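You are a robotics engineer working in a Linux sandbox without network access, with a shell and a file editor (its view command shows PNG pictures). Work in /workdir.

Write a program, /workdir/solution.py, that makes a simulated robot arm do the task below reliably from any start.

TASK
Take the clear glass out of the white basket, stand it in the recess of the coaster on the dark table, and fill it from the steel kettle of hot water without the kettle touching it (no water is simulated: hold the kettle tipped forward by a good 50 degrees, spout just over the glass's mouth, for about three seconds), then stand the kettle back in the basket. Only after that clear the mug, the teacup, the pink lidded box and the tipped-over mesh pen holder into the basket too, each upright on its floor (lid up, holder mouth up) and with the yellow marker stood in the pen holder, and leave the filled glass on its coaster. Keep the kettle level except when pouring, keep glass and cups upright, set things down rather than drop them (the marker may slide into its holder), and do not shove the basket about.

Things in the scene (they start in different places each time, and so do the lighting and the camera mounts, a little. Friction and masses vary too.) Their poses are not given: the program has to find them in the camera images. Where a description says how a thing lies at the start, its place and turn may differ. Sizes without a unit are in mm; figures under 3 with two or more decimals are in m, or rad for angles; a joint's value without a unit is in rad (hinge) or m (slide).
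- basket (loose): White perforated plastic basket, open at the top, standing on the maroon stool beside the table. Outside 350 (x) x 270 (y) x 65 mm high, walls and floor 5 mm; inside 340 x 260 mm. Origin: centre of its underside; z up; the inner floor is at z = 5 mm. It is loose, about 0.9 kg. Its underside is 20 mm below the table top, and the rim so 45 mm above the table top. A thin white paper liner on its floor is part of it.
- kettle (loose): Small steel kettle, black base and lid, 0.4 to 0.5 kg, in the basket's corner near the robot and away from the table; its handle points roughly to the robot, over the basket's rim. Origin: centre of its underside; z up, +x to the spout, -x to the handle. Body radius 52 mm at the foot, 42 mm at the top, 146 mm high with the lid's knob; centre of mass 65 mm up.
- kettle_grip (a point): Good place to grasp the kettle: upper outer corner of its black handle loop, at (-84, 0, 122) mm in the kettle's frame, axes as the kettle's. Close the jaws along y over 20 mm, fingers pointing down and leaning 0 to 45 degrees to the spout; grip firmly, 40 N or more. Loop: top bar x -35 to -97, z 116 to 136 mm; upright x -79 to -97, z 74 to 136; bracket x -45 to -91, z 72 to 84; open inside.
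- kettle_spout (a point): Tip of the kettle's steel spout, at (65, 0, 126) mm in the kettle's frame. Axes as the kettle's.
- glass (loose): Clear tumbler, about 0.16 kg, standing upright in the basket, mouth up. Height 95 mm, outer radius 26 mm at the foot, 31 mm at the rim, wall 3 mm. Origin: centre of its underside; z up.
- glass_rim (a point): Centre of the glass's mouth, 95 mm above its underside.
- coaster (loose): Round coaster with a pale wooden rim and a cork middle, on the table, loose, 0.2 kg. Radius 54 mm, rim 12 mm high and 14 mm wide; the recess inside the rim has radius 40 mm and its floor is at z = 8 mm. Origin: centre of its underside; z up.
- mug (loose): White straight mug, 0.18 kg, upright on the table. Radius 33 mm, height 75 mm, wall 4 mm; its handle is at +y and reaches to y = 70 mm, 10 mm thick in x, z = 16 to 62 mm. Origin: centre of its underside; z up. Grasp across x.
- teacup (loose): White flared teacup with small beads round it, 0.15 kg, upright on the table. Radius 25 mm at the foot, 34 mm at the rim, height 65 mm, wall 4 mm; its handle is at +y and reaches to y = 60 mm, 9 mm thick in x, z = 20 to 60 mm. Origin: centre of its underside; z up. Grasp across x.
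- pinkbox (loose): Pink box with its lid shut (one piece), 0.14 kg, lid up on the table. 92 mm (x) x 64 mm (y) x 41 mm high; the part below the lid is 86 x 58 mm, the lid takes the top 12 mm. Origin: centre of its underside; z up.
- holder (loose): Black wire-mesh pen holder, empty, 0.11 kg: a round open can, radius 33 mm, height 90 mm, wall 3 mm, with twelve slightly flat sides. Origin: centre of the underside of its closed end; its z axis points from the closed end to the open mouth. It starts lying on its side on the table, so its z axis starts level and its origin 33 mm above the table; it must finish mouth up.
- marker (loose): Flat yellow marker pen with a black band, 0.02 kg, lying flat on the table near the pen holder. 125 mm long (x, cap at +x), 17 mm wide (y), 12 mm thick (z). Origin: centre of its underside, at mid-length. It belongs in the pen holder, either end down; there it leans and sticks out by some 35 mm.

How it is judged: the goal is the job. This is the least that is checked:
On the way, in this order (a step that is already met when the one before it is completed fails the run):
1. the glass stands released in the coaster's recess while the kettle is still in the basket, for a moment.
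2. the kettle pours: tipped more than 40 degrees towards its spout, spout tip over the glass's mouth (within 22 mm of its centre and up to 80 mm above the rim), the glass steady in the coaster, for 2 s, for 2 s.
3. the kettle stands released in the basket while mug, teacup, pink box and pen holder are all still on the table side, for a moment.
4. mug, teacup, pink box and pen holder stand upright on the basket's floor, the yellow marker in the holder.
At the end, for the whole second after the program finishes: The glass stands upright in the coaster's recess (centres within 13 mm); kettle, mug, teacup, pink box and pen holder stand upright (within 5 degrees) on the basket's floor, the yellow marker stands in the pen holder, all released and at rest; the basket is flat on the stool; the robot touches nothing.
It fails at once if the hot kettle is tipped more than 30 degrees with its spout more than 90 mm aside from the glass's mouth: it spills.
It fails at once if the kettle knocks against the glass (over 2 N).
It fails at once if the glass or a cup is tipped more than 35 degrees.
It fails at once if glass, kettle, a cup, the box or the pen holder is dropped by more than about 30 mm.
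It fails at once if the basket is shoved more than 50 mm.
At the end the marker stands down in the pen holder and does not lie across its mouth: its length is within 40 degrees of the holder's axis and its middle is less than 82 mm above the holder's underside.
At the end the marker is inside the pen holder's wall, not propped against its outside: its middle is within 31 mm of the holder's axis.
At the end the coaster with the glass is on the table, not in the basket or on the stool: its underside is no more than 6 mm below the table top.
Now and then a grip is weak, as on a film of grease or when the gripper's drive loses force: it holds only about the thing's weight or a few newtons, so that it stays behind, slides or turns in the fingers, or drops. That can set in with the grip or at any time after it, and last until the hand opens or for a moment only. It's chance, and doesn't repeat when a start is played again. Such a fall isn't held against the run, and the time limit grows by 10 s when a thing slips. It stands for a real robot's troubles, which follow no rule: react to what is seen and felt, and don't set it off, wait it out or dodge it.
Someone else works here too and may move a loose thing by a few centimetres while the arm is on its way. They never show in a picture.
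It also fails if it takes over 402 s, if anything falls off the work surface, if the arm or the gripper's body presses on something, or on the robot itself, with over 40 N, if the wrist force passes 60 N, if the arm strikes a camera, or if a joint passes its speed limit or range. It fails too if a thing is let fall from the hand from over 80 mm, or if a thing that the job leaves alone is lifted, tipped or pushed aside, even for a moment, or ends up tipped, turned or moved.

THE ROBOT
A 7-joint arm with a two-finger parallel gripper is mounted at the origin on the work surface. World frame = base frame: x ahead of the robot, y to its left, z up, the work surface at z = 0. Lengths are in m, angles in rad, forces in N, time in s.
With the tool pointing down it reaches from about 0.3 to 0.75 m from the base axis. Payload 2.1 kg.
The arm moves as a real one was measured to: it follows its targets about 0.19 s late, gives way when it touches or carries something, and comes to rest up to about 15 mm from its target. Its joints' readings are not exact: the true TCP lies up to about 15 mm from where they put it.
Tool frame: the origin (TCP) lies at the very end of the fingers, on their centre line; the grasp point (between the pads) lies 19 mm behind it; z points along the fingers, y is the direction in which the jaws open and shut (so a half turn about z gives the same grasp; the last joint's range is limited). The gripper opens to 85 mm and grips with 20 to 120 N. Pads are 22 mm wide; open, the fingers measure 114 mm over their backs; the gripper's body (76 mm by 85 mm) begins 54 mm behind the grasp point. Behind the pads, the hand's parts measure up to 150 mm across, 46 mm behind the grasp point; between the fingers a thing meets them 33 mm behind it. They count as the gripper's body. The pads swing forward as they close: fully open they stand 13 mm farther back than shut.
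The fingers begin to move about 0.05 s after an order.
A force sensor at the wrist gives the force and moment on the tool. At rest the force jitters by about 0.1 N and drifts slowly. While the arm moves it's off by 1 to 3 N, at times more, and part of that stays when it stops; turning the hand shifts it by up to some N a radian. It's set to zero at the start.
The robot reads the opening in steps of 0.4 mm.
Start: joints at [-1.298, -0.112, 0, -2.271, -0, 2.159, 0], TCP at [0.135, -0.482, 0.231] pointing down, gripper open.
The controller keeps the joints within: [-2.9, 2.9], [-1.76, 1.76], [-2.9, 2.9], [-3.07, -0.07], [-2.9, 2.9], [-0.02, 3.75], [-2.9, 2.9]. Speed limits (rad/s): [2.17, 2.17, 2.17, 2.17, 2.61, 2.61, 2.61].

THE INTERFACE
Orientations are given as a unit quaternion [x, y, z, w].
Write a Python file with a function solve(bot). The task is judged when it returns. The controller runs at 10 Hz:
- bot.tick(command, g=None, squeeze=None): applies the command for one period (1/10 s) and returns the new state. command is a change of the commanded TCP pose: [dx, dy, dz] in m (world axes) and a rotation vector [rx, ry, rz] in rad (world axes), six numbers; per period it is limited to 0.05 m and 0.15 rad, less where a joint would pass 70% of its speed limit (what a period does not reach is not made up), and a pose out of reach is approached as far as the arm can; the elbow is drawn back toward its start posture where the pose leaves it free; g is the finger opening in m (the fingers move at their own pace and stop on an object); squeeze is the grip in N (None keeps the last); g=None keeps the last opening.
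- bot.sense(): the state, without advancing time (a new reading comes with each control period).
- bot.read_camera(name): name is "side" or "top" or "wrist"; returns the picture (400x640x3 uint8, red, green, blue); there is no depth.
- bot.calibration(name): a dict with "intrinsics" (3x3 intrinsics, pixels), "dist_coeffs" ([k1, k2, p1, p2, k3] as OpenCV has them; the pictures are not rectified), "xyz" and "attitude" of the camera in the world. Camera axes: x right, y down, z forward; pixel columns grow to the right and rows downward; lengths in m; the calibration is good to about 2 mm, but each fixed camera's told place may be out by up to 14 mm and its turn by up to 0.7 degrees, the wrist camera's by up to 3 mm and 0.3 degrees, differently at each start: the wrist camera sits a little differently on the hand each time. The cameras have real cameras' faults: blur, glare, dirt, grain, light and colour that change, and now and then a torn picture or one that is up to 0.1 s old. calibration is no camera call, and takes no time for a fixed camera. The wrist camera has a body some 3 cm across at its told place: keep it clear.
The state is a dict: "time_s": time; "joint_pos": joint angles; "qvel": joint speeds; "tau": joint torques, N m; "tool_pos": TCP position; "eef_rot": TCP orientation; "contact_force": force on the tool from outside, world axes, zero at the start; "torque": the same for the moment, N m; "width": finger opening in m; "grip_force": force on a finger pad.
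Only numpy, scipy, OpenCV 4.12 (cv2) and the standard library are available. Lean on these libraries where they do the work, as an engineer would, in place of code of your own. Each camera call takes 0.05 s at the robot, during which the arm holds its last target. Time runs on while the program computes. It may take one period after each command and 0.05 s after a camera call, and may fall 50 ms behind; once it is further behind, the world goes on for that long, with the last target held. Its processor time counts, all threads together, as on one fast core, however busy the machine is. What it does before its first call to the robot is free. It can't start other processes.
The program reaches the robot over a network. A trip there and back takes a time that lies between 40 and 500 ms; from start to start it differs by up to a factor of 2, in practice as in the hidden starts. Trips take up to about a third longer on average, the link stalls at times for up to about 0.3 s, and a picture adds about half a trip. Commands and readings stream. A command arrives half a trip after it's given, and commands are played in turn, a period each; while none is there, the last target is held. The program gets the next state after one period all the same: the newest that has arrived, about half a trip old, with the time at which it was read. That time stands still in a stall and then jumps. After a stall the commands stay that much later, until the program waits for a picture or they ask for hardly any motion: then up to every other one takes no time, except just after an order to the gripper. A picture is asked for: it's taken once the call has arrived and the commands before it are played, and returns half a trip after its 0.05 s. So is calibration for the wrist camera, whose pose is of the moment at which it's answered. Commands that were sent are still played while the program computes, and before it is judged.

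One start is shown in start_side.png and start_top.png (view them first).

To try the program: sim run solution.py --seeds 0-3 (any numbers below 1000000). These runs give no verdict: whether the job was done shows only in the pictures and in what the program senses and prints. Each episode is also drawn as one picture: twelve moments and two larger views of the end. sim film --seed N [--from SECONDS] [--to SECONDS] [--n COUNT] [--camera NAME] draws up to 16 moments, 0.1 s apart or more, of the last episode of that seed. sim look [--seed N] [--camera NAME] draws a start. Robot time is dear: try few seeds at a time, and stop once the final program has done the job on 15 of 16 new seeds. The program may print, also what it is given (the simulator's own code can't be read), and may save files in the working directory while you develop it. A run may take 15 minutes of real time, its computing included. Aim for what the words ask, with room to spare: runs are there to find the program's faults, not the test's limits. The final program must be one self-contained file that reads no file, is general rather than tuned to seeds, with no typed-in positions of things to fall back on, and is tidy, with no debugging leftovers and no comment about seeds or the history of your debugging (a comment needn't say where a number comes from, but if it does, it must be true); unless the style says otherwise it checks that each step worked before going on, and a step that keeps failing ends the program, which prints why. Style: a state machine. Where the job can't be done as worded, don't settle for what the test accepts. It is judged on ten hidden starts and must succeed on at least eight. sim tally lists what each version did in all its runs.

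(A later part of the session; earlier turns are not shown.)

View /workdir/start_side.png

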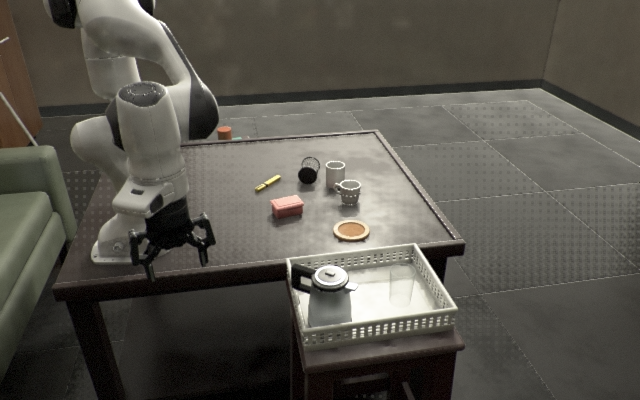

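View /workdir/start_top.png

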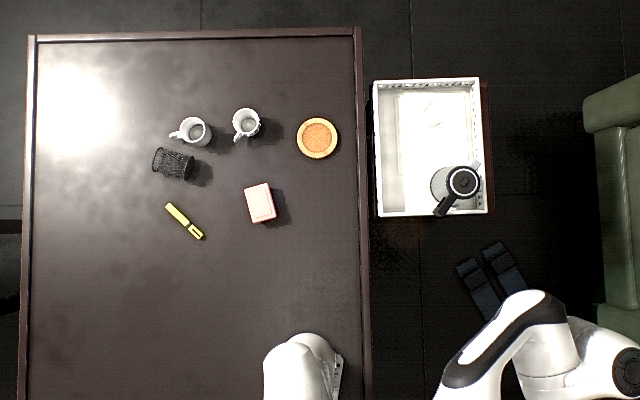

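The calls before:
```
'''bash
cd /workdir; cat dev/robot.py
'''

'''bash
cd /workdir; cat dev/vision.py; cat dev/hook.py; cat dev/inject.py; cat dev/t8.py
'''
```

```text


# ---------------------------------------------------------------------------- the arm

class Trouble(Exception):
    """A step did not work."""


class Lost(Trouble):
    """A thing is not where it was thought to be."""


class Slip(Trouble):
    """The thing in the hand is not held as it should be."""


# Modified Denavit-Hartenberg parameters (a, d, alpha); the last d reaches to the TCP.
LINKS = [(0, 0.333, 0), (0, 0, -np.pi / 2), (0, 0.316, np.pi / 2), (0.0825, 0, np.pi / 2),
         (-0.0825, 0.384, -np.pi / 2), (0, 0, np.pi / 2), (0.088, 0.2804, np.pi / 2)]
# True angle less reading, calibrated from wrist pictures and contact heights in many poses.
JOINT_OFFSETS = np.array([-0.0256, 0.005, 0.0051, -0.0049, 0.0252, 0.0012, -0.0023])
POSTURE = np.array([-1.298, -0.112, 0, -2.271, 0, 2.159, 0])
# The joint ranges with a margin; the upper limits of 4 and 6 keep away from singular poses.
JOINT_LOW = np.array([-2.7, -1.6, -2.7, -2.95, -2.6, 0.3, -2.6])
JOINT_HIGH = np.array([2.7, 1.6, 2.7, -0.8, 2.6, 2.95, 2.6])
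JOINT_SPEEDS = 0.55 * np.array([2.17] * 4 + [2.61] * 3)
SAG, SAG_PER_NEWTON = 0.003, 0.0018    # how far the TCP hangs below its target
FLIP = turn("x", np.pi)


def kinematics(joints):
    """The TCP's pose and its Jacobian."""
    T, frames = np.eye(4), []
    for (a, d, alpha), angle in zip(LINKS, joints):
        c, s, ca, sa = np.cos(angle), np.sin(angle), np.cos(alpha), np.sin(alpha)
        T = T @ np.array([[c, -s, 0, a], [s * ca, c * ca, -sa, -d * sa],
                          [s * sa, c * sa, ca, d * ca], [0, 0, 0, 1]])
        frames.append(T)
    axes, origins = np.array(frames)[:, :3, 2], np.array(frames)[:, :3, 3]
    return Pose(T[:3, 3], T[:3, :3]), np.hstack([np.cross(axes, T[:3, 3] - origins), axes]).T


def pointing(yaw, lean=0.0, roll=0.0):
    """Fingers down, tool x (away from the camera) towards yaw, fingertips leaning that way."""
    return Rotation.from_euler("ZYX", [yaw, -lean, roll]).as_matrix() @ FLIP


def tool_angles(tool):
    """Yaw, lean and roll; the yaw is unwrapped as the last joint has to turn."""
    yaw, pitch, roll = Rotation.from_matrix(tool.R @ FLIP).as_euler("ZYX")
    return np.array([bearing(tool.p) + wrap(yaw - bearing(tool.p)), -pitch, roll])


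def between(a, b, shares, bend=np.zeros(3)):
    """Tool poses on the way from a to b, whose middle lies off the straight line by bend."""
    angles_a, angles_b = tool_angles(a), tool_angles(b)
    return [Pose(a.p + s * (b.p - a.p) + 4 * s * (1 - s) * bend,
                 pointing(*(angles_a + s * (angles_b - angles_a)))) for s in shares]


def joints_for(tool):
    """Joint angles that reach a tool pose, or None if it can't be reached with ease."""
    azimuth = bearing(tool.p)
    joints = np.array([azimuth, 0.3, 0, -1.9, 0, 2.2, azimuth - tool_angles(tool)[0]])
    for i in range(25):
        pose, jacobian = kinematics(joints)
        error = pose.gap(tool)
        if i > 3 and abs(error).max() < 1e-3:
            return joints if ((JOINT_LOW < joints) & (joints < JOINT_HIGH)).all() else None
        pull = np.array([0, 0, 0.5 * (0.1 - joints[2]), 0, 0, 0, 0])
        square = jacobian @ jacobian.T + 1e-4 * np.eye(6)
        change = pull + jacobian.T @ np.linalg.solve(square, error - jacobian @ pull)
        joints = joints + change / max(1, abs(change).max() / 0.5)
    return None


def within_reach(tool):
    """The tool pose, drawn in towards the robot if it is too far out."""
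    for inward in np.arange(0, 0.1, 0.015):
        nearer = tool.shifted(-inward * along(bearing(tool.p)))
        if joints_for(nearer) is not None:
            return nearer
    return tool


def joint_times(joints, poses):
    """The least time, at JOINT_SPEEDS, for each step of a path that starts near these joints."""
    times = []
    for a, b in zip(poses, poses[1:]):
        jacobian = kinematics(joints)[1]
        change = jacobian.T @ np.linalg.solve(jacobian @ jacobian.T + 1e-5 * np.eye(6), a.gap(b))
        joints = joints + change
        times.append(abs(change / JOINT_SPEEDS).max())
    return times


def ease(count):
    """count + 1 shares from 0 to 1 that start and end gently."""
    return (1 - np.cos(np.linspace(0, np.pi, count + 1))) / 2


class Arm:
    """Smooth, watched moves of the true TCP, the gripper, and the cameras."""

    def __init__(self, bot):
        self.bot = bot
        self.lens = bot.calibration("wrist")
        self.note(bot.sense())
        self.mount = self.reading.inv() * Pose.read(self.lens["xyz"], self.lens["attitude"])
        self.sent = self.reading          # the controller's target
        self.goal = self.pose             # where the true TCP is meant to be
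        self.trim = np.zeros(6)           # makes up for joint friction and sag
        self.load = 0.0                   # weight in the hand
        self.rested = True                # nothing was ordered since the arm was seen at rest
        self.watch = None                 # called after each period; may raise Trouble

    def note(self, state):
        self.state = state
        self.reading = Pose.read(state["tool_pos"], state["eef_rot"])
        self.pose, jacobian = kinematics(state["joint_pos"] + JOINT_OFFSETS)
        self.velocity = jacobian @ state["qvel"]
        self.force = np.array(state["contact_force"])
        self.width = state["width"]

    def step(self, **grip):
        target = self.goal.moved(self.pose.gap(self.reading) + self.trim)
        command, self.sent = self.sent.gap(target), target
        self.note(self.bot.tick(command, **grip))
        if self.watch:
            self.watch()

    def wait(self, periods):
        for _ in range(periods):
            self.step()

    def still(self):
        return np.linalg.norm(self.velocity[:3]) < 0.008 and np.linalg.norm(self.velocity[3:]) < 0.03

    def settle(self):
        """Returns once all commands have been played and the arm has stopped."""
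        if self.rested:
            return
        self.wait(3)
        self.bot.calibration("wrist")     # answered only after the commands before it
        self.note(self.bot.sense())
        for _ in range(10):
            if self.still():
                break
            self.step()
        self.rested = True

    def sag_trim(self):
        return np.array([0, 0, SAG + SAG_PER_NEWTON * self.load, 0, 0, 0])

    def follow(self, poses, trim=None, felt=None):
        """Plays one pose a period while the trim passes over to a new one. Stops and returns
        True as soon as felt() says so."""
        self.rested = False
        trims = np.linspace(self.trim, self.trim if trim is None else trim, len(poses) + 1)[1:]
        for self.goal, self.trim in zip(poses, trims):
            self.step()
            if felt and felt():
                return True
        return False

    def move(self, goal, speed=0.35, spin=1.2, felt=None, bend=np.zeros(3)):
        """A move that slows down wherever a joint would have to be fast."""
        distance = np.hypot(np.linalg.norm(goal.p - self.goal.p), 2.3 * np.linalg.norm(bend))
        angle = np.linalg.norm(tool_angles(goal) - tool_angles(self.goal))
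        if distance < 1e-4 and angle < 1e-3:
            return False
        knots = np.linspace(0, 1, 3 + int(distance / 0.03 + angle / 0.15))
        times = joint_times(self.state["joint_pos"], between(self.goal, goal, knots, bend))
        times = np.maximum(times, max(distance / speed, angle / spin) * knots[1])
        clock = np.r_[0, np.cumsum(times)]
        count = max(3, int(np.ceil(5 * np.pi * max(clock[-1], 0.6 * np.sqrt(clock[-1])))))
        shares = np.interp(clock[-1] * ease(count)[1:], clock, knots)
        trim = None
        if flat_distance(goal.p, self.goal.p) > 0.08 or angle > 0.5:
            trim = self.sag_trim()
        elif goal.p[2] - self.goal.p[2] > 0.015:
            trim = self.trim * [1, 1, 0, 1, 1, 1] + self.sag_trim()
        return self.follow(between(self.goal, goal, shares, bend), trim, felt)

    def astray(self):
        """Whether the arm is farther from its target than friction and sag explain."""
        error = self.reading.gap(self.sent) - self.sag_trim()
        return np.linalg.norm(error[:3]) > 0.022 or np.linalg.norm(error[3:]) > 0.07

    def correct(self):
        """Adds the present error to the trim, or makes up for a target the controller cut."""
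        if self.astray():
            goal, self.goal, self.trim = self.goal, self.pose, self.sag_trim()
            self.sent = self.reading.moved(self.trim)
            self.move(goal, speed=0.1, spin=0.5)
        else:
            self.follow([self.goal] * 2, self.trim + self.pose.gap(self.goal))

    def centre(self, tolerance=0.002, rounds=3):
        """Works the arm onto its goal."""
        for _ in range(rounds):
            self.settle()
            error = self.pose.gap(self.goal)
            if (np.linalg.norm(error[:2]) < tolerance and abs(error[2]) < 2 * tolerance
                    and np.linalg.norm(error[3:]) < 0.03):
                return
            self.correct()
        self.settle()

    def feeler(self, limit):
        """A test for a force of more than limit, counted from now."""
        rest = self.force
        return lambda: np.linalg.norm(self.force - rest) > limit

    def back_off(self, height):
        """Takes the target back to some height above where the arm was stopped."""
        self.trim = self.trim * [1, 1, 0, 1, 1, 1]
        self.move(self.goal.at_height(self.pose.p[2] + height), speed=0.2)

    def lower(self, goal, speed=0.1):
        """Moves down to the goal, or until something is met. Returns whether it was."""
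        felt = self.feeler(5.5)
        met = self.move(goal, speed, felt=felt)
        if met:
            self.back_off(0)
        self.settle()
        if not met and felt():
            self.back_off(0)
            return True
        return met

    def descend(self, goal):
        """A move down through what should be free space."""
        if self.lower(goal):
            self.back_off(0.025)
            raise Trouble("met something on the way down")

    def touch_down(self, depth):
        """Creeps down until something bears the load. Returns whether something did."""
        limit = self.force[2] + 0.7 * self.load + 2.0

        def felt():
            return self.force[2] > limit

        poses = [self.goal.shifted(-UP * z) for z in np.arange(0.0016, depth, 0.0016)]
        if not self.follow(poses, felt=felt):
            self.settle()
            if not felt():
                return False
        self.settle()
        self.back_off(0)
        return True

    def grip(self, width, squeeze=None):
        """Orders an opening and waits until the fingers have stopped."""
        self.step(g=width, squeeze=squeeze)
        self.rested = False
        self.settle()
        for _ in range(15):
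            before, time = self.width, self.state["time_s"]
            self.step()
            if self.state["time_s"] > time and abs(self.width - before) < 0.0005:
                return

    def look(self):
        """A view of the wrist camera, taken at rest."""
        for _ in range(3):
            self.wait(0 if self.rested else 4)
            picture = self.bot.read_camera("wrist")
            self.note(self.bot.sense())
            view = View(picture, self.lens, self.pose * self.mount, hand_outline(self.width))
            self.rested = self.still()
            if self.rested and not self.astray():
                break
            if self.rested:
                self.correct()
        return view

    def look_from_side(self):
        lens = self.bot.calibration("side")
        return View(self.bot.read_camera("side"), lens, Pose.read(lens["xyz"], lens["attitude"]))


# ---------------------------------------------------------------------------- hulls

def box_hull(low, high, step=9):
    lines = [np.linspace(a, b, int(np.ceil((b - a) / step)) + 1) for a, b in zip(low, high)]
    points = np.array(spread(*lines))
    return points[((points == low) | (points == high)).any(1)] / 1000


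def round_hull(r0, z0, r1, z1):
    """A cone with its top closed."""
    count = (z1 - z0) // 10 + 2
    rings = list(zip(np.linspace(r0, r1, count), np.linspace(z0, z1, count)))
    rings += [(r, z1) for r in np.arange(5, r1 - 4, 12)]
    return np.array([r * along(a) + z * UP for r, z in rings
                     for a in np.linspace(0, 2 * np.pi, int(r * 0.7) + 1)]) / 1000


@lru_cache
def hand_hull(width):
    half = 500 * width
    back = 13 * (width / OPEN) ** 2
    side = np.vstack([box_hull((-11, half, -55), (11, half + 15, -back)),
                      box_hull((-19, half, -100), (19, half + 32, -60), 14)])
    return np.vstack([side, side * (1, -1, 1), box_hull((-38, -43, -175), (38, 43, -73), 18),
                      box_hull((-92, -38, -162), (-52, 2, -122), 14),
                      box_hull((-50, -50, -300), (50, 50, -175), 30)])


HULLS = {
    "basket": np.vstack([np.linspace(a, b, 45) for z in (25, 45, 65) for half in (170, 179)
                         for a, b in rectangle(half, half - 40, z)]) / 1000,
    "kettle": np.vstack([round_hull(52, 0, 43, 137), box_hull((-97, -10, 72), (-40, 10, 136)),
                         box_hull((42, -9, 112), (65, 9, 130)), box_hull((-10, -6, 137), (10, 6, 146))]),
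    "glass": round_hull(26, 0, 31, 95),
    "coaster": round_hull(54, 0, 54, 12),
    "mug": np.vstack([round_hull(33, 0, 33, 75), box_hull((-5, 33, 16), (5, 70, 62))]),
    "teacup": np.vstack([round_hull(28, 0, 34, 65), box_hull((-5, 30, 20), (5, 60, 60))]),
    "pinkbox": box_hull((-46, -32, 0), (46, 32, 41)),
    "holder": round_hull(33, -45, 33, 45),
    "marker": box_hull((-62, -8, 0), (62, 8, 12)),
}


class Space:
    """Distances to a set of things; those to the side count at the given share."""

    def __init__(self, things, aside=1.0):
        self.scale = np.array([aside, aside, 1])
        clouds = [pose.at(HULLS[name]) for name, pose in things.items()]
        self.tree = cKDTree(np.vstack(clouds + [-UP]) * self.scale)

    def room(self, hull, poses, enough=0.025):
        points = np.vstack([pose.at(hull) for pose in poses]) * self.scale
        return min(enough, self.tree.query(points, distance_upper_bound=enough)[0].min())


def way_down(pose):
    return [pose.shifted(UP * z) for z in (0, 0.03, 0.07)]


# ---------------------------------------------------------------------------- the scene

FLOOR = -0.015      # the basket's floor
RECESS = 0.008      # the coaster's recess
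# The areas that are searched (middle and half sizes), and the TCP's places for viewing them.
TABLE_AREA = (Pose((0.52, 0.16, 0)), (0.27, 0.32))
STOOL_AREA = (Pose((0.54, -0.36, -0.02)), (0.11, 0.09))
TABLE_VIEWPOINTS = [(0.42, 0.20, 0.30), (0.57, 0.28, 0.30), (0.56, 0.03, 0.30)]
STOOL_VIEWPOINT = Pose((0.52, -0.34, 0.31), pointing(0, -0.12))
SURE = {"holder": 0.40, "basket": 0.45}    # scores that count as seen, if not 0.38
CUES = {"coaster": ("warm", 0.01), "pinkbox": ("pink", 0.04), "marker": ("yellow", 0.01),
        "holder": ("mesh", 0.0)}
CUPS = ("mug", "teacup")


def sure(name):
    return SURE.get(name, 0.38)


def is_lying(pose):
    return pose.tilt > np.pi / 4


def shape_of(name, pose):
    if name == "holder" and is_lying(pose):
        return SHAPES["lying holder"]
    return SHAPES["white on white " + name if name in CUPS and pose.p[2] < FLOOR / 2 else name]


def flat_distance(a, b):
    return np.linalg.norm((a - b)[..., :2], axis=-1)


class Scene:
    """Where the things that are not in the hand were last seen."""

    def __init__(self, things=()):
        self.things = dict(things)

    def others(self, *names):
        return {name: pose for name, pose in self.things.items() if name not in names}

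    def without(self, name):
        return Scene(self.others(name))

    def in_basket(self, points, margin=0.0):
        if "basket" not in self.things:
            return np.zeros(np.shape(points)[:-1], bool)
        local = self.things["basket"].inv().at(points)[..., :2]
        return (abs(local) < np.array([0.17, 0.13]) - margin).all(-1)

    def resting(self, name, pose):
        """The pose at the height of whatever is under it."""
        if name == "basket":
            return pose.at_height(FLOOR - 0.005)
        base = FLOOR if self.in_basket(pose.p) else 0.0
        if name == "glass" and flat_distance(pose.p, self.things["coaster"].p) < 0.03:
            base = RECESS
        if name == "holder":
            base += 0.033 if is_lying(pose) else 0.045
        return pose.at_height(base)

    def vacant(self, name, points):
        """Where no other thing stands."""
        free = np.ones(len(points), bool)
        for other, pose in self.others(name, "basket", "marker").items():
            if {name, other} != {"glass", "coaster"} and name not in ("marker", "basket"):
                free &= flat_distance(points, pose.p) > (0.07 if other == "coaster" else 0.05)
        return free

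    def sweep(self, name, views, area, rest=np.eye(3), inside=False):
        """Candidates for a thing anywhere on the table, or inside the basket."""
        start = self.resting(name, Pose(area[0].p, rest))
        shape = ROUND_PARTS.get(name) or shape_of(name, start)

        def select(grid):
            allowed = self.vacant(name, grid)
            allowed &= self.in_basket(grid, 0.02) if inside else True
            chosen = np.flatnonzero(allowed)
            if name not in CUES:
                return chosen
            cue, height = CUES[name]
            total = sum(view.read(cv2.blur(view.cue(cue), (25, 25)), grid[chosen] + height * UP)
                        for view in views)
            return chosen[np.argsort(-total[:, 0] / (total[:, 1] + 0.3))[:700]]

        step = 0.0035 if name == "glass" else 0.006
        turns = all_turns(shape, 0.26 if name == "holder" else 0.15)
        return search(shape, views, start, area[1], step, turns, 4, select)

    def turned_best(self, name, views, pose):
        """The best fit at one place over all turns."""
        shape = shape_of(name, pose)
        return search(shape, views, self.resting(name, pose), 0.003, 0.003, all_turns(shape, 0.12), 1)[0]

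    def accept(self, name, value, pose):
        """Takes a fit as the thing's pose if it is good; less will do for the expected place."""
        expected = name in self.things and flat_distance(pose.p, self.things[name].p) < 0.008
        seen = value > sure(name) * (0.78 if expected else 1)
        if seen:
            self.things[name] = self.resting(name, pose)
        return seen

    def find(self, name, views, area, inside=False):
        if name in ROUND_PARTS:
            found = [self.turned_best(name, views, pose)
                     for _, pose in self.sweep(name, views, area, inside=inside)]
        else:
            found = self.sweep(name, views, area, inside=inside)
        if name == "holder":
            found += self.sweep(name, views, area, LYING, inside)
        return self.accept(name, *max(found, key=first))

    def find_cups(self, views):
        """Finds both cups on the table and tells them apart."""
        places = [pose for _, pose in self.sweep("mug", views, TABLE_AREA)]
        fits = [[self.turned_best(name, views, pose) for pose in places] for name in CUPS]
        pairs = [pair for pair in itertools.product(*fits)
                 if flat_distance(pair[0][1].p, pair[1][1].p) > 0.06]
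        if not pairs:
            return False
        best = max(pairs, key=lambda pair: pair[0][0] + pair[1][0])
        return all([self.accept(name, *fit) for name, fit in zip(CUPS, best)])

    def find_basket(self, view):
        found = search(SHAPES["basket"], [view], *STOOL_AREA, 0.007, np.arange(-0.3, 0.31, 0.05))
        return self.accept("basket", *found[0])

    def basket_area(self):
        return self.things["basket"], (0.16, 0.12)

    def track(self, name, view, thorough=False):
        """Looks for a thing at and round its last place. Returns whether it was seen. Unless
        thorough, it takes strong evidence to believe that the thing has moved."""
        last = self.things[name]
        shape = shape_of(name, last)
        best = refine(shape, [view], last, resting_freedom(shape))
        if thorough or best[0] < 0.55:
            turns = np.array([-1, 0, 1]) * (0.05 if name == "basket" else 0.2) if shape.period else [0]
            found = search(shape, [view], last, 0.054, 0.0045, turns, 2,
                           lambda grid: np.flatnonzero(self.vacant(name, grid)))
            if found and found[0][0] > (best[0] + 0.02 if thorough else max(best[0] + 0.15, 0.55)):
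                best = found[0]
        if thorough and name in (*CUPS, "pinkbox"):
            turned = self.turned_best(name, [view], best[1])
            best = turned if turned[0] > best[0] + 0.02 else best
        if name == "basket" and best[0] > sure(name) and flat_distance(best[1].p, last.p) > 0.012:
            shift = self.resting(name, best[1]) * last.inv()
            self.things.update({other: shift * pose for other, pose in self.others(name).items()
                                if self.in_basket(pose.p)})
        return self.accept(name, *best)

    def orient_holder(self, view):
        """Tells the ends of the lying holder apart: the closed one is smooth, while mesh shows
        through the mouth. The view has to be from beyond one end. Returns whether it could."""
        holder = self.things["holder"]
        if holder.inv().at(view.camera.p)[2] > 0:
            holder = holder * Pose(R=FLIP)
        grey = view.image.astype(np.float32).mean(2)
        detail = abs(cv2.GaussianBlur(grey, (0, 0), 0.8) - cv2.GaussianBlur(grey, (0, 0), 2))
        end = np.vstack([radius * SPOKES for radius in np.arange(0.004, 0.022, 0.002)]) - 0.045 * UP
        wall = [holder.at([0, 0, z]) + 0.03 * UP + x * np.cross(UP, holder.R[:, 2])
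                for z in np.arange(-0.03, 0.03, 0.003) for x in np.arange(-0.012, 0.013, 0.003)]
        ratio = view.read(detail, holder.at(end)).mean() / view.read(detail, np.array(wall)).mean()
        self.things["holder"] = holder if ratio < 0.5 else holder * Pose(R=FLIP)
        return abs(ratio - 0.5) > 0.08

    def refresh(self, view, skip=(), cover=None):
        """Tracks the things that are in plain sight; cover is the hull of a thing in the way."""
        free = view.free.copy()
        if cover is not None:
            cv2.fillConvexPoly(free, cv2.convexHull(view.project(cover).astype(np.int32)), 0)
        for name in [name for name in HULLS if name in self.things and name not in ("glass", *skip)]:
            pose = self.things[name]
            share = view.read(free, pose.at(HULLS[name][::5])).mean()
            steep = flat_distance(pose.p, view.camera.p) < view.camera.p[2]
            if steep and share > (0.55 if name == "basket" else 0.8):
                self.track(name, view)
        self.keep_glass_on_coaster()

    def basket_in_doubt(self, view):
        """Whether the bit of rim in a close view is not where it should be."""
        shape = SHAPES["basket"]
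        return refine(shape, [view], self.things["basket"], resting_freedom(shape))[0] < 0.35

    def keep_glass_on_coaster(self):
        glass, coaster = self.things.get("glass"), self.things["coaster"]
        if glass and glass.p[2] == RECESS and flat_distance(glass.p, coaster.p) > 0.016:
            self.things["glass"] = coaster.at_height(RECESS)

    def sees_marker_in_holder(self, view):
        """Whether something yellow runs from the holder's floor up and out of its mouth."""
        disc = np.vstack([radius * SPOKES for radius in (0.006, 0.015, 0.024)])
        foot, mouth = (disc - 0.04 * UP)[:, None, None], (disc + 0.045 * UP)[None, :, None]
        lines = foot + np.linspace(0.3, 1.3, 12)[:, None] * (mouth - foot)
        yellow = view.read(view.cue("yellow"), self.things["holder"].at(lines.reshape(-1, 3)))
        return yellow[:, 0].reshape(-1, 12).mean(1).max() > 0.55

    def in_place(self, name):
        pose = self.things[name]
        if name == "glass":
            return flat_distance(pose.p, self.things["coaster"].p) < 0.009
        return name != "marker" and not is_lying(pose) and self.in_basket(pose.p)


def side_offset(view, coaster):
    """How far from this pose the side camera has the coaster, or None if it doesn't show."""
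    value, pose = search(SHAPES["coaster"], [view], coaster, 0.07, 0.005, keep=2)[0]
    return pose.p - coaster.p if value > 0.6 else None
```

```text
"""Fill a glass from the kettle, then clear the table into the basket.

Things are found by matching their outlines in pictures of the wrist camera. A state machine
(class Task) takes one thing at a time through align, grasp, lift, carry, set down, release and
verify. Units are m, rad, N and s, except in the shape and hull models, which are built in mm.
"""
import itertools
from collections import Counter
from dataclasses import dataclass
from enum import Enum, auto
from functools import cached_property, lru_cache

import cv2
import numpy as np
from scipy import ndimage
from scipy.spatial import cKDTree
from scipy.spatial.transform import Rotation

cv2.setNumThreads(1)
UP = np.array([0.0, 0.0, 1.0])
OPEN = 0.085


# ---------------------------------------------------------------------------- poses

def turn(axis, angle):
    return Rotation.from_euler(axis, angle).as_matrix()


def rotvec(matrix):
    return Rotation.from_matrix(matrix).as_rotvec()


def wrap(angle, period=2 * np.pi):
    return (angle + period / 2) % period - period / 2


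def bearing(vector):
    return np.arctan2(vector[1], vector[0])


def along(yaw):
    return np.array([np.cos(yaw), np.sin(yaw), 0.0])


class Pose:
    def __init__(self, p=(0, 0, 0), R=np.eye(3)):
        self.p, self.R = np.array(p, float), np.array(R, float)

    @classmethod
    def read(cls, position, quaternion):
        return cls(position, Rotation.from_quat(quaternion).as_matrix())

    def __mul__(self, other):
        return Pose(self.at(other.p), self.R @ other.R)

    def inv(self):
        return Pose(-self.R.T @ self.p, self.R.T)

    def at(self, points):
        return np.asarray(points) @ self.R.T + self.p

    def shifted(self, offset):
        return Pose(self.p + offset, self.R)

    def at_height(self, z):
        return Pose([*self.p[:2], z], self.R)

    def towards(self, other, share):
        step = Rotation.from_rotvec(share * rotvec(other.R @ self.R.T)).as_matrix()
        return Pose(self.p + share * (other.p - self.p), step @ self.R)

    def gap(self, other):
        """The translation and rotation vector, in world axes, that lead to the other pose."""
        return np.r_[other.p - self.p, rotvec(other.R @ self.R.T)]

    def moved(self, step):
        return Pose(self.p + step[:3], Rotation.from_rotvec(step[3:]).as_matrix() @ self.R)

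    @property
    def yaw(self):
        return bearing(self.R[:, 0])

    @property
    def tilt(self):
        return np.arccos(np.clip(self.R[2, 2], -1, 1))


# ---------------------------------------------------------------------------- shapes

class Shape:
    """The edges and tell-tale surfaces by which a thing is recognised. Built in mm."""

    def __init__(self, faint=False, mouth=(1, 0), period=None, unseen=0.25):
        self.unseen = unseen                  # how much a part out of sight counts as missing
        self.faint = faint                    # its edges barely rise above the grain
        self.mouth = np.array(mouth) / 1000   # radius and height of the disc that hides things
        self.period = period                  # the turn about the vertical that looks the same
        self.rows, self.walls, self.patches = [], [], {}

    def edge(self, point, tangent, faces, weight, through):
        """An edge point shows if one of its faces does; through = +1 / -1: only inside /
        outside the mouth."""
        self.rows.append(np.r_[np.array(point) / 1000, tangent, *faces, weight, through])

    def line(self, a, b, faces=(UP, -UP), weight=1.0, through=0, step=5):
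        a, b = np.array(a, float), np.array(b, float)
        length = np.linalg.norm(b - a)
        count = max(2, round(length / step))
        for share in (np.arange(count) + 0.5) / count:
            self.edge(a + share * (b - a), (b - a) / length, faces, weight, through)
        return self

    def ring(self, radius, z, flare=None, weight=1.0, through=0, cap=-1):
        """A circle about z. With a flare (dr/dz) it shows only where the wall on it does, or
        the end face, which looks up (cap = 1) or down."""
        for angle in np.linspace(0, 2 * np.pi, round(radius * 1.2), endpoint=False):
            out = along(angle)
            faces = (UP, -UP) if flare is None else (out - flare * UP, cap * UP)
            self.edge(radius * out + z * UP, np.cross(UP, out), faces, weight, through)
        return self

    def wall(self, r0, z0, r1, z1, weight=1.0):
        """The two outlines of a cone about z."""
        count = round((z1 - z0) / 5)
        for share, side in itertools.product((np.arange(count) + 0.5) / count, (-1, 1)):
            self.walls.append([(r0 + share * (r1 - r0)) / 1000, (z0 + share * (z1 - z0)) / 1000,
                               (r1 - r0) / (z1 - z0), side, weight])
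        return self

    def block(self, low, high, weight=1.0, through=0, step=5):
        limits, axes = np.array([low, high], float), np.eye(3)
        for k, (a, b) in itertools.product(range(3), itertools.product((0, 1), repeat=2)):
            i, j = (k + 1) % 3, (k + 2) % 3
            ends = limits.copy()
            ends[:, i], ends[:, j] = limits[a, i], limits[b, j]
            faces = ((2 * a - 1) * axes[i], (2 * b - 1) * axes[j])
            self.line(*ends, faces, weight, through, step)
        return self

    def patch(self, cue, points, normals, weight):
        """Surface points at which a cue of the picture (see View.cue) should be strong."""
        points = np.array(points, float) / 1000
        self.patches[cue] = (points, np.broadcast_to(normals, points.shape), weight)
        return self

    @cached_property
    def table(self):
        return np.array(self.rows, np.float32).T

    def contour(self, eye):
        """Points, tangents (N x 3 x M) and weights (N x M) as seen from N places of the eye."""
        t = self.table
        points, count = t[:3], len(eye)
        shown = ((eye @ t[6:9] > (t[6:9] * points).sum(0))
                 | (eye @ t[9:12] > (t[9:12] * points).sum(0)))
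        inner = np.flatnonzero(t[13])
        if len(inner):
            p = points[:, inner]
            share = (np.float32(self.mouth[1]) - p[2]) / (eye[:, 2:] - p[2])
            reach = np.hypot(p[0] + share * (eye[:, :1] - p[0]), p[1] + share * (eye[:, 1:2] - p[1]))
            shown[:, inner] &= (self.mouth[0] - reach) * t[13, inner] > 0
        parts = [(np.broadcast_to(points, (count, *points.shape)),
                  np.broadcast_to(t[3:6], (count, *points.shape)), shown * t[12])]
        if self.walls:
            radius, z, flare, side, weight = np.array(self.walls, np.float32).T
            ratio = (radius + flare * (eye[:, 2:] - z)) / (np.hypot(eye[:, :1], eye[:, 1:2]) + 1e-6)
            angle = np.arctan2(eye[:, 1:2], eye[:, :1]) + side * np.arccos(np.clip(ratio, -1, 1))
            c, s, one = np.cos(angle), np.sin(angle), np.ones_like(angle)
            parts.append((np.stack([radius * c, radius * s, z * one], 1),
                          np.stack([flare * c, flare * s, one], 1), (abs(ratio) < 1) * weight))
        return [np.concatenate(part, -1) for part in zip(*parts)]


SPOKES = np.array([along(angle) for angle in np.linspace(0, 2 * np.pi, 12, endpoint=False)])


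def spread(xs, ys, zs):
    return list(itertools.product(xs, ys, zs))


def cup_shape(foot, rim, height, handle=None, faint=False):
    shape = Shape(faint, mouth=(rim - 3, height), period=2 * np.pi if handle else None)
    shape.ring(rim, height, weight=1.5).ring(rim - 4, height, weight=0.7)
    shape.ring(foot, 0, flare=(rim - foot) / height).wall(foot, 0, rim, height)
    shape.ring(foot - 3.5, 5, weight=0.7, through=1)
    if handle:
        reach, half, low, high = handle
        for x in (-half, half):
            shape.line((x, rim + 2, high - 3), (x, reach - 3, high - 6), weight=1.5, through=-1, step=3)
        shape.line((-half, reach, (low + high) / 2 + 4), (half, reach, (low + high) / 2 + 4), through=-1)
    return shape


def holder_shape(lying):
    """Unlike the other things, the holder has its origin in its middle. Lying, it is matched
    without regard to which end is which."""
    shape = Shape(period=np.pi if lying else None).wall(32, -41, 32, 41, weight=0.7)
    for z in (-45, 45):
        shape.ring(33.5, z, flare=0, weight=1.5, cap=np.sign(z))
    if not lying:
        shape.ring(30, 45)
    return shape.patch("mesh", [32 * out + z * UP for z in (-25, 0, 25) for out in SPOKES],
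                       np.tile(SPOKES, (3, 1)), 0.2)


def kettle_shape():
    shape = Shape(mouth=(43, 131), period=2 * np.pi)
    shape.ring(35, 137).ring(29.5, 137).ring(43, 130, weight=0.7)
    shape.ring(52, 1, flare=-0.08, weight=0.7, through=-1).wall(52, 8, 43, 120, weight=0.4)
    shape.block((-96, -9.5, 117), (-38, 9.5, 135), weight=1.2)
    for y in (-8, 8):
        shape.line((46, y, 121), (64, y, 127))
    return shape.line((65, -8, 127), (65, 8, 127))


def held_kettle_shape():
    """What shows of the kettle beside the fingers that hold it: foot, flank and handle."""
    shape = Shape(faint=True, unseen=0.12).wall(52, 8, 48, 60)
    shape.ring(52.5, 0, flare=0, weight=1.5).ring(52, 8, flare=0)
    for y in (-10, 10):
        shape.line((-95, y, 76), (-95, y, 120))
    return shape.line((-96.5, -8, 75), (-96.5, 8, 75), weight=2, step=2)


def rectangle(half_x, half_y, z):
    """The four sides, as pairs of corners."""
    corners = np.array([(1, 1, 1), (-1, 1, 1), (-1, -1, 1), (1, -1, 1)]) * (half_x, half_y, z)
    return list(zip(corners, np.roll(corners, 1, 0)))


def box_shape():
    shape = Shape(period=np.pi).block((-45.5, -31.5, 30), (45.5, 31.5, 40))
    for a, b in rectangle(36, 22.5, 41):
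        shape.line(a, b, weight=0.3)
    return shape.patch("pink", spread((-35, 0, 35), (-22, 0, 22), [41]), UP, 0.25)


def marker_shape():
    shape = Shape(period=np.pi).block((-62, -8, 1), (62, 8, 11))
    for x in (-62, 62):
        shape.line((x, -6, 10), (x, 6, 10), step=2)
    shape.patch("yellow", spread((-58, -50, -10, 0, 10, 50, 58), (-5, 5), [12]), UP, 0.25)
    return shape.patch("not yellow", spread((-84, -76, -69, 69, 76, 84), [0], [6]), UP, 0.15)


def basket_shape():
    shape = Shape(period=np.pi, unseen=0.08)
    for a, b in rectangle(178.5, 138.5, 64):
        shape.line(a, b, step=12)
    for cue, margin in (("light", -4), ("dark", 9)):
        sides = rectangle(178.5 + margin, 138.5 + margin, 64)
        shape.patch(cue, np.vstack([np.linspace(a, b, 12) for a, b in sides]), UP, 0.2)
    return shape


SHAPES = {
    "basket": basket_shape(),
    "kettle": kettle_shape(),
    "held kettle": held_kettle_shape(),
    "glass": Shape(faint=True).ring(31, 95).ring(26, 0).wall(26, 0, 31, 95),
    "coaster": Shape().ring(54, 11).ring(40, 12)
    .patch("warm", spread((-25, 0, 25), (-25, 0, 25), [8]), UP, 0.15),
    "mug": cup_shape(33, 33, 75, (70, 5, 16, 62)),
    "teacup": cup_shape(25, 34, 65, (60, 4.5, 20, 60)),
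    "white on white mug": cup_shape(33, 33, 75, (70, 5, 16, 62), faint=True),
    "white on white teacup": cup_shape(25, 34, 65, (60, 4.5, 20, 60), faint=True),
    "pinkbox": box_shape(),
    "holder": holder_shape(lying=False),
    "lying holder": holder_shape(lying=True),
    "marker": marker_shape(),
}
# What is searched for first, before the handle is.
ROUND_PARTS = {"mug": cup_shape(29, 33.5, 70), "teacup": cup_shape(29, 33.5, 70),
               "kettle": Shape().ring(35, 137).ring(29.5, 137).ring(43, 130)}
LYING = turn("y", np.pi / 2)   # a lying holder with its mouth towards +x


# ---------------------------------------------------------------------------- pictures

def hand_outline(width):
    """What the hand hides of the wrist picture, in pixels, at a given opening."""
    left = np.array([(50, 316), (85, 310), (140, 258), (176, 256), (182, 312), (142, 376)])
    right = np.array([(326, 368), (372, 330), (372, 256), (416, 256), (450, 308), (550, 320)])
    inward = np.array([1150, 0]) * max(0, OPEN - width)
    return np.vstack([(0, 322), left + inward, (248, 368), right - inward,
                      (625, 400), (0, 400)]).astype(np.int32)


class View:
    """One picture with the pose of its camera; scores guesses at a shape's pose."""

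    def __init__(self, picture, calibration, camera, hidden=None):
        self.K, self.camera = np.array(calibration["intrinsics"], float), camera
        self.image = cv2.undistort(picture, self.K, np.array(calibration["dist_coeffs"], float))
        self.free = np.zeros(picture.shape[:2], np.float32)
        self.free[4:-4, 4:-4] = 1
        if hidden is not None:
            cv2.fillPoly(self.free, [hidden], 0)
        self.maps = {}

    @cached_property
    def edges(self):
        """Strength of the thinned edges, and cosine and sine of twice their direction."""
        mix = np.float32([[1 / 3, 1 / 3, 1 / 3], [0.4, -0.4, 0], [0.2, 0.2, -0.4]])
        smooth = cv2.GaussianBlur(cv2.transform(self.image.astype(np.float32), mix), (0, 0), 1.0)
        gx, gy = (cv2.Sobel(smooth, -1, *order, scale=1 / 8) for order in ((1, 0), (0, 1)))
        thin = cv2.Canny((gx * 100).astype(np.int16), (gy * 100).astype(np.int16), 25, 25,
                         L2gradient=True) > 0
        xx, yy, xy = (cv2.transform(a * b, np.ones((1, 3))) for a, b in ((gx, gx), (gy, gy), (gx, gy)))
        power = xx + yy + 1e-6
        return power * thin * self.free, (yy - xx) / power, -2 * xy / power

    def field(self, faint, blur):
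        """Per pixel: the direction of the edges nearby, as a vector of length up to 1."""
        if (faint, blur) not in self.maps:
            power, c, s = self.edges
            weight = power / (power + (0.7 if faint else 2.5) ** 2)
            x, y = (cv2.GaussianBlur(weight * part, (0, 0), blur) * (2.5 * blur) for part in (c, s))
            scale = self.free / np.maximum(1, cv2.magnitude(x, y))
            self.maps[faint, blur] = cv2.merge([x * scale, y * scale, self.free])
        return self.maps[faint, blur]

    def cue(self, name):
        """Per pixel, from 0 to 1: how much it looks as the name says."""
        if name not in self.maps:
            r, g, b = cv2.split(cv2.blur(self.image, (3, 3)).astype(np.float32) + 10)
            burnt = np.float32(0.4) * (r > 260)   # overexposed: the colour can't be told
            if name == "mesh":
                power = self.edges[0]
                value = cv2.GaussianBlur(power / (power + 4), (0, 0), 2.5) / 0.16
            elif name in ("light", "dark"):
                low, high = np.percentile(g[::8, ::8], (10, 95)).tolist()
                light = ((g - low) / (high - low + 1) - 0.3) / 0.4
                value = light if name == "light" else 1 - light
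            elif name == "not yellow":
                value = 1 - self.cue("yellow")[..., 0]
            elif name == "pink":
                value = np.maximum(((r - g) - abs(g - b)) / r / 0.2, burnt)
            elif name == "yellow":
                value = np.maximum(((g - b) - abs(r - g)) / g / 0.2, burnt)
            else:
                value = (r - b) / r / 0.25
            self.maps[name] = cv2.merge([np.clip(value, 0, 1) * self.free, self.free])
        return self.maps[name]

    def sample(self, layers, x, y):
        u, v = (np.float32(self.K[i, i]) * w + np.float32(self.K[i, 2]) for i, w in enumerate((x, y)))
        return cv2.remap(layers, u, v, cv2.INTER_LINEAR)

    def project(self, points):
        local = self.camera.inv().at(points) @ self.K.T
        return local[..., :2] / np.maximum(local[..., 2:], 0.01)

    def read(self, layer, points):
        u = self.project(points).astype(np.float32)
        return cv2.remap(layer, u[None, :, 0], u[None, :, 1], cv2.INTER_LINEAR)[0]

    def evidence(self, shape, R, p, blur):
        """For N poses, per kind of evidence: what is found, and how much was looked for."""
        R = (self.camera.R.T @ R).astype(np.float32)
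        p = ((p - self.camera.p) @ self.camera.R).astype(np.float32)[:, :, None]
        eye = -(R * p).sum(1)

        def flatten(points):
            q = R @ points + p
            depth = np.maximum(q[:, 2], 0.01)
            return q[:, 0] / depth, q[:, 1] / depth

        def tally(weight, found, free):
            return (weight * found).sum(1), (weight * (shape.unseen + (1 - shape.unseen) * free)).sum(1)

        points, tangents, weight = shape.contour(eye)
        x, y = flatten(points)
        t = R @ tangents
        dx, dy = t[:, 0] - x * t[:, 2], t[:, 1] - y * t[:, 2]
        square = dx * dx + dy * dy + 1e-6
        seen = self.sample(self.field(shape.faint, blur), x, y)
        match = (seen[..., 0] * (dx * dx - dy * dy) + seen[..., 1] * 2 * dx * dy) / square
        result = [tally(weight * np.sqrt(square), np.maximum(match, -0.3), seen[..., 2])]
        for cue, (points, normals, _) in shape.patches.items():
            facing = (eye @ normals.T - (points * normals).sum(1)) / np.linalg.norm(p, axis=1)
            seen = self.sample(self.cue(cue), *flatten(points.T.astype(np.float32)))
            result.append(tally(np.clip(facing - 0.15, 0, 1), seen[..., 0], seen[..., 1]))
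        return np.array(result)


def score(shape, views, R, p, blur):
    """How well N poses of a shape fit the pictures: about 0 for chance, 1 for perfect."""
    shares = [weight for _, _, weight in shape.patches.values()]
    shares = np.array([1 - sum(shares), *shares])
    scores = []
    for i in range(0, len(p), 400):
        total = sum(view.evidence(shape, R[i:i + 400], p[i:i + 400], blur) for view in views)
        scores.append(shares @ (total[:, 0] / (total[:, 1] + 0.2)))
    return np.concatenate(scores)


def refine(shape, views, pose, freedom, blurs=(3, 3, 1.6, 1.6, 1, 1, 1), stiffness=0.01):
    """Cross-entropy search round a pose. Each row of freedom is one way it may be off
    (shift and rotation vector, about one standard deviation). Returns score and pose."""
    random = np.random.default_rng(0)
    freedom = np.array(freedom, float)
    mean, cover = np.zeros(len(freedom)), np.eye(len(freedom))
    count = 30 * len(freedom)
    for blur in blurs:
        tries = random.multivariate_normal(mean, cover, count)
        tries[0] = mean
        steps = tries @ freedom
        R = Rotation.from_rotvec(steps[:, 3:]).as_matrix() @ pose.R
        value = score(shape, views, R, pose.p + steps[:, :3], blur) - stiffness * (tries ** 2).sum(1)
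        best = tries[np.argsort(-value)[:count // 8]]
        mean, cover = best.mean(0), 1.2 * np.cov(best.T) + 0.08 * cover
    pose = pose.moved(mean @ freedom)
    return score(shape, views, pose.R[None], pose.p[None], 1.6)[0], pose


def resting_freedom(shape):
    rows = np.diag([0.004, 0.004, 0.002, 0, 0, 0.03 if shape is SHAPES["basket"] else 0.1])
    return rows[[0, 1, 2, 5] if shape.period else [0, 1, 2]]


def all_turns(shape, step):
    return np.arange(0, shape.period or step, step)


def search(shape, views, start, extent, step, turns=(0,), keep=3, select=None):
    """Grid search over shifts and turns of a resting pose, then refinement. select may thin
    out the grid. Returns a list of (score, pose), best first."""
    xs, ys = (np.arange(-half, half + 1e-6, step) for half in np.broadcast_to(extent, 2))
    grid = np.stack(np.meshgrid(xs, ys, [0], indexing="ij"), -1).reshape(-1, 3) + start.p
    chosen = select(grid) if select else np.arange(len(grid))
    values = np.full((len(turns), len(grid)), -1.0)
    for row, angle in zip(values, turns):
        R = np.broadcast_to(turn("z", angle) @ start.R, (len(chosen), 3, 3))
        row[chosen] = score(shape, views, R, grid[chosen], 3)
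    top = values.max(0).reshape(len(xs), len(ys))
    peaks = np.flatnonzero((top == ndimage.maximum_filter(top, 5)) & (top > -1))
    found = []
    for i in peaks[np.argsort(-top.ravel()[peaks])][:keep]:
        guess = Pose(grid[i], turn("z", turns[values[:, i].argmax()]) @ start.R)
        found.append(refine(shape, views, guess, resting_freedom(shape)))
    return sorted(found, key=first, reverse=True)


def first(pair):
    return pair[0]


# ======== dev logging
_so=side_offset
def side_offset(view,c):
    r=search(SHAPES['coaster'],[view],c,.07,.005,keep=2)[0]; _L['fits'].append((view.idx,'coaster',r[0],r[1].p,r[1].R,False)); return r[1].p-c.p if r[0]>.6 else None
_oh=Scene.sees_marker_in_holder
import pickle as _pk, time as _tm
_L=dict(views=[],ticks=[],fits=[],ev=[]); _T=[None]
def _now(): return _T[0].arm.state['time_s']
_vi=View.__init__
def _v(self,picture,cal,camera,hidden=None):
    _vi(self,picture,cal,camera,hidden); self.idx=len(_L['views']); a=_T[0].arm
    _L['views'].append(dict(im=picture,cal=cal,cam=(camera.p,camera.R),hidden=hidden,s=a.state,name=_T[0].name,st=_L['ev'][-1][1],things={k:(v.p,v.R) for k,v in _T[0].scene.things.items()},held=_T[0].held and (_T[0].held.p,_T[0].held.R)))
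View.__init__=_v
_ac=Scene.accept
def _a(self,n,v,p):
    _L['fits'].append((len(_L['views'])-1,n,v,p.p,p.R,False)); return _ac(self,n,v,p)
Scene.accept=_a
_sh=Task.see_held
def _s(self,view):
    r=_sh(self,view); p=self.arm.pose*self.held
    _L['fits'].append((view.idx,self.name,score(SHAPES['held kettle' if self.name=='kettle' else self.name],[view],p.R[None],p.p[None],1.6)[0],p.p,p.R,r or 'none')); return r
Task.see_held=_s
_st=Arm.step
def _t(self,**k):
    try: _st(self,**k)
    finally: _L['ticks'].append(dict(self.state,goal=self.goal.p,err=self.pose.gap(self.goal),p=self.pose.p,trim=self.trim,k=k,st=_L['ev'][-1][1]))
Arm.step=_t
for _x in State:
    if hasattr(Task,_x.name.lower()):
        def _w(f,x=_x):
            def g(self):
                _L['ev'].append((_now(),x.name,self.name,_tm.process_time())); return f(self)
            return g
        setattr(Task,_x.name.lower(),_w(getattr(Task,_x.name.lower())))
def solve(bot):
    key='%d'%int(bot.calibration('top')['xyz'][0]*1e6)
    print('log',key)
    _T[0]=Task(bot)
    try: _T[0].run()
    except Exception:
        import traceback; print(traceback.format_exc())
    finally:
        for v in _L['views']: v['im']=cv2.imencode('.png',v['im'],[cv2.IMWRITE_PNG_COMPRESSION,1])[1].ravel()
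        _pk.dump(_L,open('data/r%s.pkl'%key,'wb'))

_plans={0:[('mug','CARRY',22,3),('pinkbox','LIFT',1,8),('holder','CARRY',20,3),('marker','CARRY',16,3)],
        1:[('glass','LIFT',1,7),('kettle','LIFT',1,7),('pinkbox','CARRY',34,3),('teacup','SET_DOWN',10,2),('marker','CARRY',48,3)]}
_solve=solve
class _Bot:
    def __init__(s,b,plan): s.b=b;s.plan=plan;s.left=0;s.n=0;s.last=None
    def __getattr__(s,k): return getattr(s.b,k)
    def tick(s,c,g=None,squeeze=None):
        e=_L['ev'][-1];s.n=s.n+1 if e is s.last else 0;s.last=e
        for p in s.plan:
            if (p[0],p[1],p[2])==(e[2],e[1],s.n) and not (_T[0].plan.relay): s.plan.remove(p);s.left=p[3]+1;g=_T[0].arm.width+.004;print('INJECT',p,_now(),_T[0].arm.pose.p.round(3));break
        if s.left:
            s.left-=1
            if g is not None and g>_T[0].grip.width+.005 if _T[0].grip else True: s.left=0
            elif s.left==0: g=0.
        return s.b.tick(c,g=g,squeeze=squeeze)
def solve(bot):
    import os
    try: os.mkdir('data/lock');k=0
    except OSError: k=1
    _solve(_Bot(bot,list(_plans[k])))
from util import *
sys.path.insert(0,'..')
from solution import *
inv=Shape(period=np.pi).block((-42.5,-28.5,13),(42.5,28.5,40)).patch("pink", spread((-35, 0, 35), (-22, 0, 22), [41]), UP, 0.25)
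for a,b in rectangle(45.5,31.5,11): inv.line(a,b,weight=.3)
for f in sorted(glob.glob('../data/r*.pkl')):
    L=load(f);o=[];bx=[]
    for j,n,sc,p,R,h in L['fits']:
        v=L['views'][j];P=Pose(p,R)
        if h: continue
        if n=='holder' and is_lying(P) and v['st'] in('INSPECT','ALIGN') and v['name']=='holder':
            view=View(v['im'],v['cal'],Pose(*v['cam']),v['hidden']);holder=P
            if holder.inv().at(view.camera.p)[2] > 0: holder = holder * Pose(R=FLIP)
            grey = view.image.astype(np.float32).mean(2)
            d = cv2.GaussianBlur(grey, (0, 0), 1) - cv2.GaussianBlur(grey, (0, 0), 2)
            d=np.clip(d,-99,99)**2;fl=np.median(cv2.blur(d,(15,15))[:250])
            end = np.vstack([radius * SPOKES for radius in np.arange(0.004, 0.021, 0.002)]) - 0.045 * UP
            wall = np.array([holder.at([0, 0, z]) + 0.03 * UP + x * np.cross(UP, holder.R[:, 2]) for z in np.arange(-0.03, 0.03, 0.003) for x in np.arange(-0.012, 0.013, 0.003)])
            e,w=view.read(d,holder.at(end)).mean(),view.read(d,wall).mean();m=view.read(d,holder.at(end+.09*UP)).mean()
            if v['st']=='INSPECT': o.append('%.2f(far %.2f) e%.1f w%.1f f%.1f'%(np.sqrt(max(e-fl,0)/(w-fl)),np.sqrt(max(m-fl,0)/(w-fl)),e,w,fl))
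        if n=='pinkbox' and v['name']=='pinkbox' and v['st'] in('ALIGN','VERIFY'):
            view=View(v['im'],v['cal'],Pose(*v['cam']),v['hidden']);P=P.at_height(0 if p[2]>-.007 else -.015)
            bx.append('%.2f/%.2f'%(sc,search(inv,[view],P,.012,.003,[-.05,0,.05],2)[0][0]))
    print(f[9:],o,bx)
```

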